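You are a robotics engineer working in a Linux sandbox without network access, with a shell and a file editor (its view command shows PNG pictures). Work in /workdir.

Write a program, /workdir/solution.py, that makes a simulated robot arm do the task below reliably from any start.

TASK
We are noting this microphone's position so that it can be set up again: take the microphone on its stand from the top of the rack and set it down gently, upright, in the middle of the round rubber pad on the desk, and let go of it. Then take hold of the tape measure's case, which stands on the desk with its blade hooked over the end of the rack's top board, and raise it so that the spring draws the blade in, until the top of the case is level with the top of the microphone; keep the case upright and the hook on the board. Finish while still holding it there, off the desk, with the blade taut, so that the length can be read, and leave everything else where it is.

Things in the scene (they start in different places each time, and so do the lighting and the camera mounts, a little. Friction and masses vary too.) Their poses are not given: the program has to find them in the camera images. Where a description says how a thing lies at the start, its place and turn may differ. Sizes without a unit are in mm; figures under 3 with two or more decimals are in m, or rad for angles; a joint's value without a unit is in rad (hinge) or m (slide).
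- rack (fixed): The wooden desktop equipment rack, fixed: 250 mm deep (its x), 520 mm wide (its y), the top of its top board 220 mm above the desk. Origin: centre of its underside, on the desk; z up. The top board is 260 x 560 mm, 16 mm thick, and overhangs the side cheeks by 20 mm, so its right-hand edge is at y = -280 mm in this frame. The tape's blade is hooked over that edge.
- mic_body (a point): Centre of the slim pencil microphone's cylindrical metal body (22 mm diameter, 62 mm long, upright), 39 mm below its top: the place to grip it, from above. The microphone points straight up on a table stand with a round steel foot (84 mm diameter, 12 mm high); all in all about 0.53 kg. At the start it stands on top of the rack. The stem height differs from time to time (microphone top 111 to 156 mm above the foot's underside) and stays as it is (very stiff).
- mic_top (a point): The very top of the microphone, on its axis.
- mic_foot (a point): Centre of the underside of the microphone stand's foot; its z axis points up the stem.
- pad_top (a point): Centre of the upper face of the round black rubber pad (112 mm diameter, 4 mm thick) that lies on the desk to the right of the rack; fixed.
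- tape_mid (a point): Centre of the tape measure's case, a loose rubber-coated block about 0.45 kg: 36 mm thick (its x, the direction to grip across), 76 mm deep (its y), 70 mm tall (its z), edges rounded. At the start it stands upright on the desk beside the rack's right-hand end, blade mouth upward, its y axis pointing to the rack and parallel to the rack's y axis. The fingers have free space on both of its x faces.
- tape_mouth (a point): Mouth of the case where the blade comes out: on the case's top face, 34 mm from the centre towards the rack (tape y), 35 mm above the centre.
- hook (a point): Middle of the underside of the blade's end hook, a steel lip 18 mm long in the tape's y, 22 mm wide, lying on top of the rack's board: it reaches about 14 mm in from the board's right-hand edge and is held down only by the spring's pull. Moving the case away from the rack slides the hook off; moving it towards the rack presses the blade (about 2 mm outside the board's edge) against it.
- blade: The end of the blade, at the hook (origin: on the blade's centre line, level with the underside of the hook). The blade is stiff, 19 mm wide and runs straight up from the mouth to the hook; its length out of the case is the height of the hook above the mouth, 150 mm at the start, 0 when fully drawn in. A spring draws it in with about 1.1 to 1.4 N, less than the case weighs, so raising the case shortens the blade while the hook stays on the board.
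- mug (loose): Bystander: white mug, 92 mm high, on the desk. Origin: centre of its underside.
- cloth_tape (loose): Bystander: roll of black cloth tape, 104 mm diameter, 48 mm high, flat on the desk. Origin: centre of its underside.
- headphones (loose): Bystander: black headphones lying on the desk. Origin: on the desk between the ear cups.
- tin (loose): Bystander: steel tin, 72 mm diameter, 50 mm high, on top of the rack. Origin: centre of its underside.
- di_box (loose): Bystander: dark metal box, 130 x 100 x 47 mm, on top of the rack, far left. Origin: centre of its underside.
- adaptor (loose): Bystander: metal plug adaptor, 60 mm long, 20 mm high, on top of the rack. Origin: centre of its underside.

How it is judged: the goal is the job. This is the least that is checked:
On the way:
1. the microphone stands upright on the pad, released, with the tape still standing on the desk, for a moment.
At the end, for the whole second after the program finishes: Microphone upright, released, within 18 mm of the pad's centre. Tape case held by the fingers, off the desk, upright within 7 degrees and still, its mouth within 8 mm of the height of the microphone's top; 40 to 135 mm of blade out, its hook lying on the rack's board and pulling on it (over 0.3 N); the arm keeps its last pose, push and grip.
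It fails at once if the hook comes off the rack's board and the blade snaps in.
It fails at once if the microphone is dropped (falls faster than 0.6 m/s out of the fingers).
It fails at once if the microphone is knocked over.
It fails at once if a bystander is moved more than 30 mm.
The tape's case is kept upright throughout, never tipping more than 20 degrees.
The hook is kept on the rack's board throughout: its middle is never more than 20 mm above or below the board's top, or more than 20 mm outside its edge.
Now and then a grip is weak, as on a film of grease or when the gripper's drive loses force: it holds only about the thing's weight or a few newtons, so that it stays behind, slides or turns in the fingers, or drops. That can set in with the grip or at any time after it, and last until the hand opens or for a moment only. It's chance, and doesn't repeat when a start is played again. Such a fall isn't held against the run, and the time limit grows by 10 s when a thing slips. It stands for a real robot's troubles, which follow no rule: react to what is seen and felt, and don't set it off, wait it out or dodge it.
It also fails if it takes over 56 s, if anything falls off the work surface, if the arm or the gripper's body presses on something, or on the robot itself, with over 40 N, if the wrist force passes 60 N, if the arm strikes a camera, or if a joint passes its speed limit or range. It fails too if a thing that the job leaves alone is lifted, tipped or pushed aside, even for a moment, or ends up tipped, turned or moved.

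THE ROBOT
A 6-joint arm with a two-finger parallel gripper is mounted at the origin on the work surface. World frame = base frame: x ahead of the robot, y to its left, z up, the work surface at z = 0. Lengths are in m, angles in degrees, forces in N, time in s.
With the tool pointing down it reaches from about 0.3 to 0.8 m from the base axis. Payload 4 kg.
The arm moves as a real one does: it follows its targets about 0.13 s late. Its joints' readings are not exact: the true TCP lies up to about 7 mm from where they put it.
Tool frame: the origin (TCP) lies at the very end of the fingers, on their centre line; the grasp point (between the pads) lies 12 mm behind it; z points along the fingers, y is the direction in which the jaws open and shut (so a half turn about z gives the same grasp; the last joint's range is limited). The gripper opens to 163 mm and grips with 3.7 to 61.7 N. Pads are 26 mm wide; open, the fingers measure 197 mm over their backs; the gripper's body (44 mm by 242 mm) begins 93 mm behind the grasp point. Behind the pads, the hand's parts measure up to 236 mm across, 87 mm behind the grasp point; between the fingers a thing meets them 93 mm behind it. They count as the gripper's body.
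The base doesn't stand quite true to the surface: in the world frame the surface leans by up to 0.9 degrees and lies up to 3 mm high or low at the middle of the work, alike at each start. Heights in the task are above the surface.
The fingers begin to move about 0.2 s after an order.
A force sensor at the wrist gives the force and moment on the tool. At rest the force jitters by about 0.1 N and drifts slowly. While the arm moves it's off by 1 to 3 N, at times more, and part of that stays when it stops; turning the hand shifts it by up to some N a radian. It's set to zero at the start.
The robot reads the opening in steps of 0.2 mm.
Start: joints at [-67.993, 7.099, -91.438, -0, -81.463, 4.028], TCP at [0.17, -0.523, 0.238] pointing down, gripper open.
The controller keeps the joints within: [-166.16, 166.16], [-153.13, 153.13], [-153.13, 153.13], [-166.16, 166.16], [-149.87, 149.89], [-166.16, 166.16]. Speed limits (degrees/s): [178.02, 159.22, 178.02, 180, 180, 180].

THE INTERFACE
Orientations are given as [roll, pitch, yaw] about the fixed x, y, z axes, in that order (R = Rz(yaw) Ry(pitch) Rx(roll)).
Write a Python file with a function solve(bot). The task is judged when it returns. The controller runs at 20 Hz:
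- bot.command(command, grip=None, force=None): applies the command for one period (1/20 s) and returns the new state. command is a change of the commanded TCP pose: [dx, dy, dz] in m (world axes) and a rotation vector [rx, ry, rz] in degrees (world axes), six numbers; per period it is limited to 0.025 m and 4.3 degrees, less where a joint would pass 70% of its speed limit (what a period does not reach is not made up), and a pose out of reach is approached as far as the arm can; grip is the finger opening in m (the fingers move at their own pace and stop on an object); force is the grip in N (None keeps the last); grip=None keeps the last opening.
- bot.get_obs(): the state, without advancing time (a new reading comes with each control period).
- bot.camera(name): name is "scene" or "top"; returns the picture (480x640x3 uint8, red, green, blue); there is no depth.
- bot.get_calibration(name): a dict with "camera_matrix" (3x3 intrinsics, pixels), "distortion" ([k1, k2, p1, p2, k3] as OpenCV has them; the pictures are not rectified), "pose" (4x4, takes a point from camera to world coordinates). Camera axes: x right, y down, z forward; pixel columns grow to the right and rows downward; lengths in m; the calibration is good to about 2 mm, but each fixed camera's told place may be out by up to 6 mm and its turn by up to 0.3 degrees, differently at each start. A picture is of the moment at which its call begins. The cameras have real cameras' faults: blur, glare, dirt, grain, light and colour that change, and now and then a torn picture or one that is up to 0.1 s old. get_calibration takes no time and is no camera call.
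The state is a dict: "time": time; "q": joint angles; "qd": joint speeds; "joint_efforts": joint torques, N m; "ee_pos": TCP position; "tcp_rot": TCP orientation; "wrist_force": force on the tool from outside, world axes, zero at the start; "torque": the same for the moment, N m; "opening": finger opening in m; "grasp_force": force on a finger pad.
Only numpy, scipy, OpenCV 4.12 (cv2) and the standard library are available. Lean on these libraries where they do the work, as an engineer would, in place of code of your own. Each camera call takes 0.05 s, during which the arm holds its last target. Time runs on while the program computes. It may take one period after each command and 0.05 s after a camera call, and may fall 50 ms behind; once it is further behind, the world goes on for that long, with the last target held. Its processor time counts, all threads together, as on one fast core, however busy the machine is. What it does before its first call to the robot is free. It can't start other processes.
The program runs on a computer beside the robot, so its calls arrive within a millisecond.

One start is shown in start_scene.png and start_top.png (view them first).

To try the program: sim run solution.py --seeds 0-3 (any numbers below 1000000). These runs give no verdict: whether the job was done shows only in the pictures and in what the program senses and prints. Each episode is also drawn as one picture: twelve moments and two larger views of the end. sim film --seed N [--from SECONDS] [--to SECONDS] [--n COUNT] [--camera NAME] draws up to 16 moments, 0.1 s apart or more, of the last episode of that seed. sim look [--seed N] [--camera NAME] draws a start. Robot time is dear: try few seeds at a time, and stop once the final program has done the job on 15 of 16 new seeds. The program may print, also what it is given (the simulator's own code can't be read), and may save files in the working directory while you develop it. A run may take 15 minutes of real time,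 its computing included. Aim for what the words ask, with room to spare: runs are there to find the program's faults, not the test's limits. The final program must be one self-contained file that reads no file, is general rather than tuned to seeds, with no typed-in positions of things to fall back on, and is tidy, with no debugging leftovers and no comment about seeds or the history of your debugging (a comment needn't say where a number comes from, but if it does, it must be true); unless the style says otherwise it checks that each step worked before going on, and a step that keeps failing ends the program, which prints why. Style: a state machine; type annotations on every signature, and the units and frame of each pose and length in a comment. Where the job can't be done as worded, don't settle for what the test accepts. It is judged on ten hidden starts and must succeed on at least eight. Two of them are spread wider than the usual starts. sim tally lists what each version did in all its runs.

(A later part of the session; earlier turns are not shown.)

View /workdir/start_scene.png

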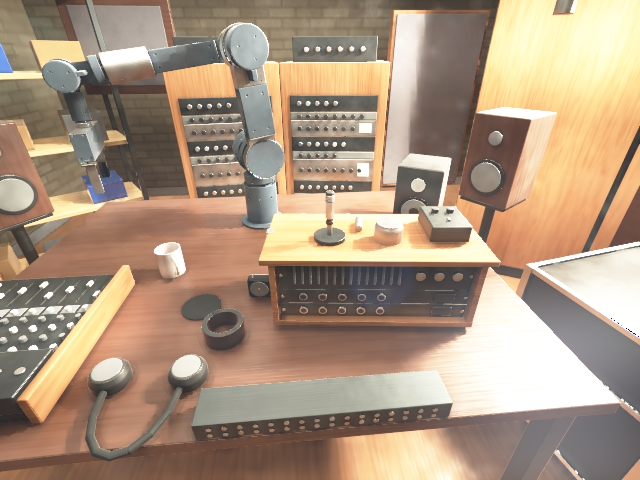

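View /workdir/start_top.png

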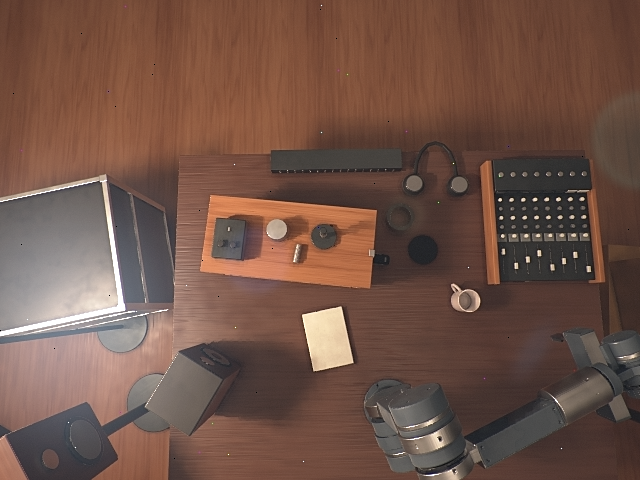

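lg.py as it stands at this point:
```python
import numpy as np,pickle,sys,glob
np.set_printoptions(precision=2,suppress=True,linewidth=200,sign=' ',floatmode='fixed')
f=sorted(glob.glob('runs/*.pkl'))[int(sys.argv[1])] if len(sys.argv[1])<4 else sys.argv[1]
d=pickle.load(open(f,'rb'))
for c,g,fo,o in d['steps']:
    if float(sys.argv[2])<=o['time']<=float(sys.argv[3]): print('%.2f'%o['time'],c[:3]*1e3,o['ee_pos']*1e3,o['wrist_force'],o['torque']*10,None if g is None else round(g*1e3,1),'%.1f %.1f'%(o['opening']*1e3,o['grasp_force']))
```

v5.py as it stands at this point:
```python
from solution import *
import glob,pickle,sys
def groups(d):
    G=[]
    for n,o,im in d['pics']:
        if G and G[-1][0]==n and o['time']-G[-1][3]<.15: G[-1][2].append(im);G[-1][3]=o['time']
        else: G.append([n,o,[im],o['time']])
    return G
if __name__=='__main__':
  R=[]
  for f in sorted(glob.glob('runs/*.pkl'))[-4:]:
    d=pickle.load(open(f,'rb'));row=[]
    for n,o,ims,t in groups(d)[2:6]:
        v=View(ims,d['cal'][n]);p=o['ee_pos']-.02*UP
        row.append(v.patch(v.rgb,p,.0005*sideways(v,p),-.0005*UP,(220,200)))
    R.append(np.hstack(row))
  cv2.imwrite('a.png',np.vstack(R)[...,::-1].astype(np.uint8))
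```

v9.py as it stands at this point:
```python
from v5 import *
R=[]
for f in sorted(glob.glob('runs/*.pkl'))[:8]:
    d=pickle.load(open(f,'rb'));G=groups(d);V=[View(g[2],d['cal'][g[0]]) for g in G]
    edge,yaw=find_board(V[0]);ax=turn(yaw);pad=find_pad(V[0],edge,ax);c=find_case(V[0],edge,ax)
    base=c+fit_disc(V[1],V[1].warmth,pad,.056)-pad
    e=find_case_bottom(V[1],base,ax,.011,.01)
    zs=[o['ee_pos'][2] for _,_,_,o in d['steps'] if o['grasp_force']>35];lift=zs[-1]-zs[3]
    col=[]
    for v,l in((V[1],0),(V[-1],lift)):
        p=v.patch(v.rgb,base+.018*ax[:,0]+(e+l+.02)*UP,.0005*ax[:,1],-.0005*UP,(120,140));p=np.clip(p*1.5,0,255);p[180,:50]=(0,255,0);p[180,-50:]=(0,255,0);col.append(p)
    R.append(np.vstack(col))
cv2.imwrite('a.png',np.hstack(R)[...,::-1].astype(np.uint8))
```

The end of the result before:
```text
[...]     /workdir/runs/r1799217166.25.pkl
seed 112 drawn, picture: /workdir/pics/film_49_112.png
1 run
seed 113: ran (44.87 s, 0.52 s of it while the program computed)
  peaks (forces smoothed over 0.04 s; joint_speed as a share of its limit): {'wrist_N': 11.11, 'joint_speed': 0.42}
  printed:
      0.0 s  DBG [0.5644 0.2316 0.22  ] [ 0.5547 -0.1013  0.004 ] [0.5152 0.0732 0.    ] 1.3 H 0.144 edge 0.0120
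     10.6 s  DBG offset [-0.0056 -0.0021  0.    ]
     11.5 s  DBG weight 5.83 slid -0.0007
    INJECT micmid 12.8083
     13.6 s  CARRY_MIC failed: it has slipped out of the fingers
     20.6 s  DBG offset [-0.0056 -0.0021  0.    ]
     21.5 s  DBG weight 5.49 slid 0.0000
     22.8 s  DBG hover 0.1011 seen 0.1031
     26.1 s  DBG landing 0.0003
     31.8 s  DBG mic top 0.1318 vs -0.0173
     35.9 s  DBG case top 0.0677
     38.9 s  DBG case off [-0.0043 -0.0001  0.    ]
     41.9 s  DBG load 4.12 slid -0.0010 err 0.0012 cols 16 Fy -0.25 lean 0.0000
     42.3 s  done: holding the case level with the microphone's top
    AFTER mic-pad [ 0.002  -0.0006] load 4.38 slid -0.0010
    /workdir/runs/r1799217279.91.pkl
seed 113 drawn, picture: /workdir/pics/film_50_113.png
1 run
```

```bash
cd /workdir; python3 lg.py runs/r1799217058.51.pkl 28.5 31.2; echo; python3 lg.py runs/r1799217058.51.pkl 41.1 44.4
```

View /workdir/pics/film_50_113.png

```text
28.51 [ 0.00  0.00  0.00] [ 569.16   37.02   34.23] [ 0.32  0.22  0.70] [-0.01 -0.07 -0.18] 32.5 41.8 0.0
28.56 [ 0.00  0.00  0.00] [ 569.20   37.02   34.21] [ 0.01  0.36  0.28] [ 0.06 -0.09 -0.03] 30.5 39.6 0.0
28.61 [ 0.00  0.00  0.00] [ 569.18   37.02   34.19] [-0.28  0.15  0.03] [-0.18  0.10  0.11] 28.5 37.6 0.0
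28.66 [ 0.00  0.00  0.00] [ 569.54   37.04   34.26] [ 0.94 -2.01  4.63] [-4.52 -1.59 -0.21] 26.5 36.0 5.0
28.71 [ 0.00  0.00  0.00] [ 569.53   37.04   34.26] [-0.64 -2.27  5.54] [-4.86  2.32 -0.19] 0.0 35.7 40.0
28.76 [ 0.00  0.00  0.00] [ 569.52   37.04   34.26] [-0.65 -2.12  5.65] [-4.73  2.40 -0.21] None 35.7 40.0
28.81 [ 0.00  0.00  0.00] [ 569.53   37.04   34.26] [-0.73 -2.19  5.54] [-4.72  2.50 -0.09] None 35.7 40.0
28.86 [ 0.00  0.00  0.00] [ 569.50   37.07   34.21] [ 0.61 -0.08  0.49] [ 0.16 -0.83 -0.07] None 35.8 25.8
28.91 [ 0.00  0.00  0.22] [ 569.49   37.12   34.21] [ 0.73 -1.36  0.69] [-2.57 -0.81 -0.07] None 35.8 21.1
28.96 [-0.00 -0.00  0.74] [ 569.48   37.21   34.21] [ 0.79 -1.57  0.31] [-2.84 -0.90 -0.08] None 35.8 20.6
29.01 [-0.00 -0.02  1.18] [ 569.47   37.34   34.21] [ 0.88 -1.45  0.57] [-2.97 -0.86 -0.12] None 35.8 20.5
29.06 [-0.00 -0.01  1.27] [ 569.46   37.47   34.21] [ 1.13 -1.11  0.23] [-2.68 -1.67 -0.34] None 35.8 20.5
29.11 [ 0.00  0.00  1.27] [ 569.20   37.58   34.31] [ 1.69 -0.21 -1.48] [-0.21 -2.52 -0.33] None 35.8 20.5
29.16 [ 0.00  0.00  1.27] [ 568.55   37.64   34.64] [ 0.94 -0.06 -1.69] [ 0.05 -1.55 -0.20] None 35.8 20.5
29.21 [ 0.00  0.00  1.27] [ 568.23   37.71   35.47] [ 0.68  0.50 -1.49] [-0.05 -1.71 -0.20] None 35.8 20.5
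29.26 [ 0.00  0.00  1.27] [ 568.25   37.79   36.83] [-0.48 -0.43 -1.75] [-0.19  0.15 -0.15] None 35.8 20.5
29.31 [ 0.00  0.00  1.27] [ 568.29   37.83   38.52] [-0.78 -0.00 -1.51] [-0.17  2.46  0.05] None 35.8 20.5
29.36 [ 0.00  0.00  1.27] [ 568.39   37.87   40.31] [-1.09 -0.14 -1.50] [-0.08  3.04  0.03] None 35.8 20.5
29.41 [ 0.00  0.00  1.18] [ 568.68   37.91   42.07] [-1.43 -0.29 -2.00] [-0.18  3.02  0.14] None 35.8 20.5
29.46 [ 0.00  0.00  0.74] [ 568.97   37.95   43.74] [-1.34 -0.18 -1.95] [-0.02  3.04  0.14] None 35.8 20.5
29.51 [ 0.00  0.00  0.22] [ 569.22   37.99   45.18] [-1.44  0.13 -1.80] [-0.03  2.94  0.02] None 35.8 20.5
29.56 [ 0.00  0.00  0.00] [ 569.46   38.02   46.27] [-1.74  0.13 -1.07] [-0.28  3.06  0.09] None 35.8 20.5
29.61 [ 0.00  0.00  0.00] [ 569.63   38.04   46.89] [-1.37  0.22 -1.37] [-0.05  3.25  0.17] None 35.8 20.5
29.66 [ 0.00  0.00  0.00] [ 569.66   38.05   47.09] [-1.48  0.38 -1.51] [-0.20  2.81  0.05] None 35.8 20.5
29.71 [ 0.00  0.00  0.00] [ 569.66   38.05   47.09] [-1.19  0.32 -1.53] [-0.09  2.41  0.08] None 35.8 20.5
29.76 [ 0.00  0.00  0.00] [ 569.66   38.04   47.09] [-1.24  0.39 -1.62] [-0.24  2.37  0.51] None 35.8 20.5
29.81 [ 0.00  0.00  0.00] [ 569.66   38.05   47.09] [-1.20  0.37 -1.72] [-0.08  2.30  0.04] None 35.8 20.5
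29.86 [ 0.00  0.00  0.00] [ 569.66   38.05   47.09] [-1.25  0.43 -1.58] [-0.08  2.46  0.28] None 35.8 20.5
29.91 [ 0.00  0.00  0.00] [ 569.65   38.04   47.10] [-0.84  0.24 -1.52] [-0.06  1.78  0.12] None 35.8 20.5
29.96 [ 0.00  0.00  0.00] [ 569.64   38.04   47.10] [-0.75  0.43 -1.47] [-0.01  1.46  0.09] None 35.8 20.5
30.31 [ 0.00  0.00  0.00] [ 569.64   38.04   47.10] [-0.60  0.33 -1.57] [-0.14  1.21 -0.02] None 35.8 20.5
30.36 [ 0.00  0.00  0.00] [ 569.64   38.04   47.10] [-0.65  0.30 -1.59] [-0.05  1.37  0.14] None 35.8 20.5
30.41 [ 0.00  0.00  0.00] [ 569.63   38.04   47.11] [-0.30  0.34 -1.73] [-0.11  0.38  0.06] None 35.8 20.5
30.46 [ 0.00  0.00  0.00] [ 569.64   38.04   47.16] [-0.69  0.50 -1.55] [-0.19  1.39  0.23] None 35.8 20.5
30.51 [ 0.00  0.00  0.00] [ 569.64   38.04   47.21] [-0.69  0.45 -1.65] [-0.12  1.81  0.11] None 35.8 20.5
30.56 [ 0.00  0.00  0.00] [ 569.65   38.04   47.22] [-0.73  0.34 -1.55] [-0.17  1.67  0.23] None 35.8 20.5
30.61 [ 0.00 -0.00  0.00] [ 569.65   38.04   47.22] [-0.91  0.49 -1.43] [-0.03  1.92  0.15] None 35.8 20.5
30.66 [ 0.00  0.00  0.00] [ 569.64   38.04   47.22] [-0.80  0.37 -1.42] [-0.17  1.94  0.08] None 35.8 20.5
30.71 [ 0.00  0.00  0.00] [ 569.65   38.05   47.22] [-0.84  0.34 -1.57] [-0.34  1.82  0.02] None 35.8 20.5
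30.76 [ 0.00  0.00  0.00] [ 569.65   38.05   47.22] [-0.85  0.37 -1.66] [-0.12  1.87  0.06] None 35.8 20.5
30.81 [ 0.00  0.00  0.00] [ 569.65   38.05   47.22] [-0.82  0.54 -1.55] [-0.30  1.94  0.14] None 35.8 20.5
30.86 [ 0.00  0.00  0.00] [ 569.65   38.05   47.22] [-0.81  0.42 -1.58] [ 0.00  2.01  0.08] None 35.8 20.5
30.91 [ 0.00  0.00  0.00] [ 569.65   38.04   47.22] [-0.81  0.38 -1.63] [-0.09  1.81  0.11] None 35.8 20.5
30.96 [ 0.00  0.00  0.00] [ 569.65   38.05   47.22] [-0.87  0.39 -1.47] [-0.15  1.78  0.30] None 35.8 20.5
31.01 [ 0.00  0.00  0.00] [ 569.65   38.04   47.22] [-0.86  0.46 -1.50] [-0.19  1.91  0.10] None 35.8 20.5
31.06 [-0.00 -0.00 -0.35] [ 569.65   38.04   47.22] [-0.84  0.42 -1.47] [-0.14  1.81  0.20] None 35.8 20.5
31.11 [-0.00 -0.00 -0.35] [ 569.65   38.04   47.22] [-0.82  0.38 -1.53] [-0.24  1.77  0.09] None 35.8 20.5
31.16 [-0.00 -0.00 -0.35] [ 569.65   38.04   47.22] [-0.84  0.40 -1.57] [-0.24  1.83  0.03] None 35.8 20.5

41.11 [ 0.00  0.00  0.00] [ 569.47   37.98   33.96] [-0.25 -2.64 -4.10] [-5.31  1.07 -0.12] 0.0 35.7 40.0
41.16 [ 0.00  0.00  0.00] [ 569.50   37.98   34.10] [ 0.21 -2.85 -4.40] [-5.98  0.54 -0.18] None 35.7 40.0
41.21 [ 0.00  0.00  0.00] [ 569.48   37.98   34.12] [ 0.61 -2.82 -4.26] [-5.99 -0.37 -0.42] None 35.7 40.0
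41.26 [ 0.00  0.00  0.00] [ 569.45   37.98   34.10] [ 0.79 -2.53 -4.02] [-5.55 -1.43 -0.85] None 35.7 40.0
41.31 [-0.00 -0.10  0.22] [ 569.42   37.97   34.09] [ 0.84 -2.53 -3.88] [-5.42 -1.98 -0.91] None 35.7 40.0
41.36 [-0.00 -0.10  0.73] [ 569.40   37.97   34.12] [ 1.05 -2.35 -4.14] [-5.40 -1.65 -0.84] None 35.7 40.0
41.41 [-0.00 -0.08  1.17] [ 569.40   37.97   34.22] [ 0.31 -2.56 -4.47] [-5.83 -0.19 -0.54] None 35.7 40.0
41.46 [-0.00 -0.10  1.26] [ 569.50   37.97   34.54] [ 0.02 -3.35 -5.21] [-7.85  1.27  0.07] None 35.7 40.0
41.51 [-0.00 -0.18  1.26] [ 569.52   37.96   35.20] [ 1.61 -4.81 -5.65] [-10.81  -1.25  -0.88] None 35.7 40.0
41.56 [-0.00 -0.33  1.26] [ 569.21   37.90   36.12] [ 2.14 -6.39 -6.15] [-13.15  -2.33  -1.21] None 35.7 40.0
41.61 [-0.00 -0.49  1.26] [ 568.91   37.80   37.22] [ 1.48 -6.27 -6.31] [-12.91  -1.91  -1.12] None 35.7 40.0
41.66 [-0.00 -0.47  1.26] [ 568.65   37.71   38.35] [ 1.77 -6.93 -6.63] [-14.16  -1.84  -1.26] None 35.7 40.0
41.71 [-0.00 -0.54  1.26] [ 568.40   37.62   39.47] [ 1.60 -6.88 -7.25] [-15.03  -2.11  -1.39] None 35.7 40.0
41.76 [-0.00 -0.53  1.26] [ 568.12   37.56   40.56] [ 1.97 -6.51 -6.24] [-14.11  -2.29  -1.35] None 35.7 40.0
41.81 [-0.00 -0.09  1.17] [ 567.83   37.47   41.63] [ 2.06 -4.50 -5.34] [-9.62 -1.59 -1.12] None 35.7 40.0
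41.86 [ 0.00  0.00  0.73] [ 567.53   37.34   42.70] [ 1.15 -2.57 -4.55] [-4.32 -0.62 -0.55] None 35.7 40.0
41.91 [ 0.00  0.00  0.22] [ 567.16   37.19   43.70] [ 0.90 -0.79 -3.75] [-1.32  0.01 -0.35] None 35.7 40.0
41.96 [ 0.00  0.00  0.00] [ 567.05   36.96   44.65] [ 0.46 -0.32 -3.74] [-1.40  0.11 -0.32] None 35.7 40.0
42.01 [ 0.00  0.00  0.00] [ 567.36   36.69   45.47] [-0.31 -0.22 -3.48] [-1.12  0.16 -0.04] None 35.7 39.9
42.06 [ 0.00  0.00  0.00] [ 567.78   36.38   46.03] [-0.40  0.03 -3.24] [-0.83  0.00  0.12] None 35.7 39.9
42.11 [ 0.00  0.00  0.00] [ 568.15   36.07   46.38] [-0.16  0.02 -3.53] [-0.68 -0.18  0.03] None 35.7 39.9
42.16 [ 0.00  0.00  0.00] [ 568.43   35.79   46.63] [-0.14  0.16 -3.58] [-0.72 -0.04  0.13] None 35.7 39.9
42.21 [ 0.00  0.00  0.00] [ 568.58   35.54   46.78] [-0.43  0.34 -3.49] [-0.75  0.03 -0.03] None 35.7 39.9
42.26 [ 0.00  0.00  0.40] [ 568.67   35.34   46.88] [-0.14  0.31 -3.75] [-0.80  0.02  0.06] None 35.7 39.9
42.31 [ 0.00  0.00  1.34] [ 568.67   35.17   46.96] [-0.33  0.06 -3.58] [-0.69 -0.34  0.01] None 35.7 39.9
42.36 [ 0.00  0.00  2.19] [ 568.50   35.03   47.11] [-0.05  0.21 -4.17] [-0.69 -0.15 -0.16] None 35.7 39.9
42.41 [ 0.00  0.00  2.41] [ 568.21   34.89   47.75] [ 0.19  0.20 -4.33] [-0.81 -0.06 -0.05] None 35.7 39.9
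42.46 [ 0.00  0.00  2.41] [ 568.03   34.79   49.19] [ 0.04 -0.20 -4.61] [-0.81  0.02 -0.28] None 35.7 39.9
42.51 [ 0.00  0.00  2.41] [ 568.12   34.75   51.41] [ 0.26 -0.70 -4.72] [-0.85 -0.07 -0.13] None 35.7 39.9
42.56 [ 0.00  0.00  2.41] [ 568.40   34.74   54.14] [ 0.12 -0.61 -4.26] [-0.99  0.27  0.06] None 35.7 39.9
42.61 [ 0.00  0.00  2.41] [ 568.74   34.76   57.04] [-0.45 -0.64 -4.23] [-1.00 -0.19  0.03] None 35.7 39.9
42.66 [ 0.00  0.00  2.41] [ 569.02   34.79   59.88] [ 0.18  0.15 -3.90] [-1.05 -0.18 -0.05] None 35.7 39.9
42.71 [ 0.00  0.00  2.41] [ 569.16   34.81   62.53] [ 0.70 -0.65 -3.94] [-0.98 -0.05 -0.20] None 35.7 39.9
42.76 [ 0.00  0.00  2.41] [ 569.18   34.81   64.99] [-0.21 -0.52 -3.29] [-1.40 -0.01 -0.13] None 35.7 39.9
42.81 [ 0.00  0.00  2.41] [ 569.12   34.80   67.31] [-0.35 -0.64 -3.90] [-1.52  0.05 -0.31] None 35.7 39.9
42.86 [ 0.00  0.00  2.41] [ 569.04   34.78   69.58] [-0.13 -1.67 -4.21] [-2.06 -0.49 -0.31] None 35.7 40.0
42.91 [-0.00 -0.01  2.41] [ 568.98   34.77   71.86] [-0.05 -2.14 -2.65] [-2.31 -0.56 -0.45] None 35.7 40.0
42.96 [-0.00 -0.06  2.41] [ 568.95   34.75   74.17] [ 0.51 -1.67 -3.12] [-3.02 -0.75 -0.36] None 35.7 40.0
43.01 [-0.00 -0.01  2.41] [ 568.90   34.78   76.52] [ 1.15 -2.60 -3.51] [-3.56 -0.97 -0.60] None 35.7 40.0
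43.06 [-0.00 -0.11  2.41] [ 568.89   34.68   78.91] [ 0.97 -3.37 -3.26] [-3.94 -1.01 -0.66] None 35.7 40.0
43.11 [-0.00 -0.18  2.41] [ 568.89   34.57   81.32] [ 1.72 -4.18 -4.02] [-4.68 -1.09 -0.75] None 35.7 40.0
43.16 [-0.00 -0.26  2.41] [ 568.90   34.44   83.75] [ 0.45 -4.60 -3.87] [-4.95 -1.13 -0.64] None 35.7 40.0
43.21 [-0.00 -0.31  2.41] [ 568.90   34.28   86.17] [-0.01 -4.04 -3.61] [-5.44 -1.18 -0.72] None 35.7 40.0
43.26 [-0.00 -0.25  2.41] [ 568.91   34.07   88.59] [ 0.93 -4.40 -4.11] [-5.85 -1.57 -0.94] None 35.7 40.0
43.31 [-0.00 -0.29  2.41] [ 568.92   33.82   91.01] [ 0.94 -4.62 -4.31] [-6.27 -1.37 -1.05] None 35.7 40.0
43.36 [-0.00 -0.31  2.41] [ 568.91   33.56   93.42] [ 1.80 -4.74 -3.57] [-6.34 -1.55 -1.15] None 35.7 40.0
43.41 [-0.00 -0.32  2.41] [ 568.92   33.28   95.83] [ 2.06 -4.16 -3.92] [-6.67 -1.71 -0.86] None 35.7 40.0
43.46 [-0.00 -0.26  2.41] [ 568.90   32.98   98.24] [ 1.58 -4.77 -3.35] [-6.85 -1.98 -0.96] None 35.7 40.0
43.51 [-0.00 -0.32  2.19] [ 568.90   32.68  100.65] [ 1.22 -5.02 -3.15] [-6.91 -1.71 -1.08] None 35.7 40.0
43.56 [-0.00 -0.31  1.34] [ 568.93   32.38  103.03] [ 0.50 -4.90 -3.49] [-7.07 -1.58 -0.88] None 35.7 40.0
43.61 [ 0.00  0.00  0.40] [ 569.00   32.09  105.22] [ 0.98 -4.90 -3.93] [-6.96 -1.28 -0.68] None 35.7 40.0
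43.66 [ 0.00  0.00  0.00] [ 569.13   31.87  106.95] [ 0.30 -5.33 -3.27] [-7.07 -0.81 -0.54] None 35.7 40.0
43.71 [ 0.00  0.00  0.00] [ 569.20   31.74  107.99] [ 0.40 -5.29 -3.41] [-7.14 -0.52 -0.51] None 35.7 40.0
43.76 [ 0.00  0.00  0.00] [ 569.18   31.68  108.39] [ 0.54 -5.11 -3.61] [-7.04 -0.71 -0.43] None 35.7 40.0
43.81 [ 0.00  0.00  0.00] [ 569.11   31.66  108.41] [ 0.97 -4.93 -4.08] [-6.87 -1.04 -0.48] None 35.7 40.0
43.86 [ 0.00  0.00  0.00] [ 569.09   31.66  108.42] [ 1.00 -4.90 -4.03] [-6.97 -1.18 -0.78] None 35.7 40.0
43.91 [ 0.00  0.00  0.00] [ 569.08   31.66  108.42] [ 1.15 -5.13 -3.83] [-6.93 -1.44 -0.89] None 35.7 40.0
44.26 [ 0.00  0.00  0.00] [ 569.06   31.66  108.42] [ 1.28 -4.77 -4.01] [-6.88 -1.42 -0.83] None 35.7 40.0
44.31 [ 0.00  0.00  0.00] [ 569.07   31.66  108.42] [ 1.15 -4.94 -4.03] [-6.91 -1.50 -0.72] None 35.7 40.0
44.36 [ 0.00  0.00  0.00] [ 569.07   31.66  108.42] [ 1.12 -4.86 -3.88] [-6.89 -1.64 -0.78] None 35.7 40.0
```

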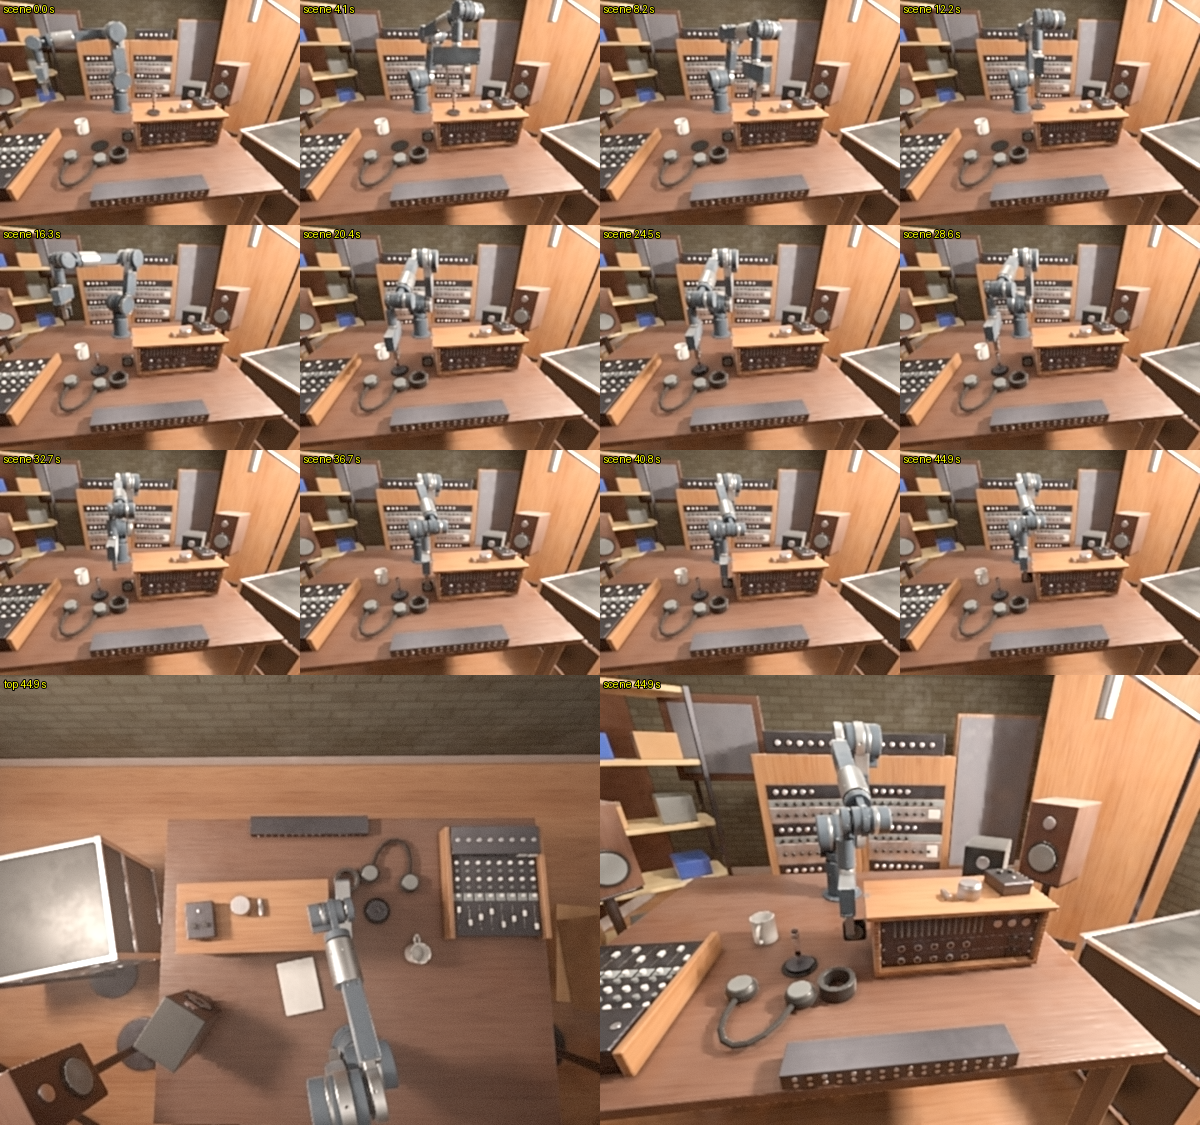

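```bash
cd /workdir; cat > v9.py <<'E'
from v5 import *
R=[]
for f in sys.argv[1:]:
    d=pickle.load(open(f,'rb'));G=groups(d);V=[View(g[2],d['cal'][g[0]]) for g in G]
    edge,yaw=find_board(V[0]);ax=turn(yaw);pad=find_pad(V[0],edge,ax);c=find_case(V[0],edge,ax)
    base=c+fit_disc(V[1],V[1].warmth,pad,.056)-pad
    col=[]
    for g,v in zip(G,V):
        if g[0]=='scene' and (g[1]['time']<2 or g[1]['time']>25):
            p=v.patch(v.rgb,base+.018*ax[:,0]+.1*UP,.0005*ax[:,1],-.0005*UP,(130,240));p=np.clip(p*1.3,0,255);p[::4,130-76]=(0,255,0);cv2.putText(p,'%.1f'%g[1]['time'],(5,20),0,.7,(255,255,255),2);col.append(p)
    R.append(np.hstack(col))
w=max(r.shape[1] for r in R)
cv2.imwrite('a.png',np.vstack([np.pad(r,((0,0),(0,w-r.shape[1]),(0,0))) for r in R])[...,::-1].astype(np.uint8))
E
python3 v9.py runs/r1799217058.51.pkl runs/r1799216768.86.pkl runs/r1799216851.14.pkl
```

View /workdir/a.png

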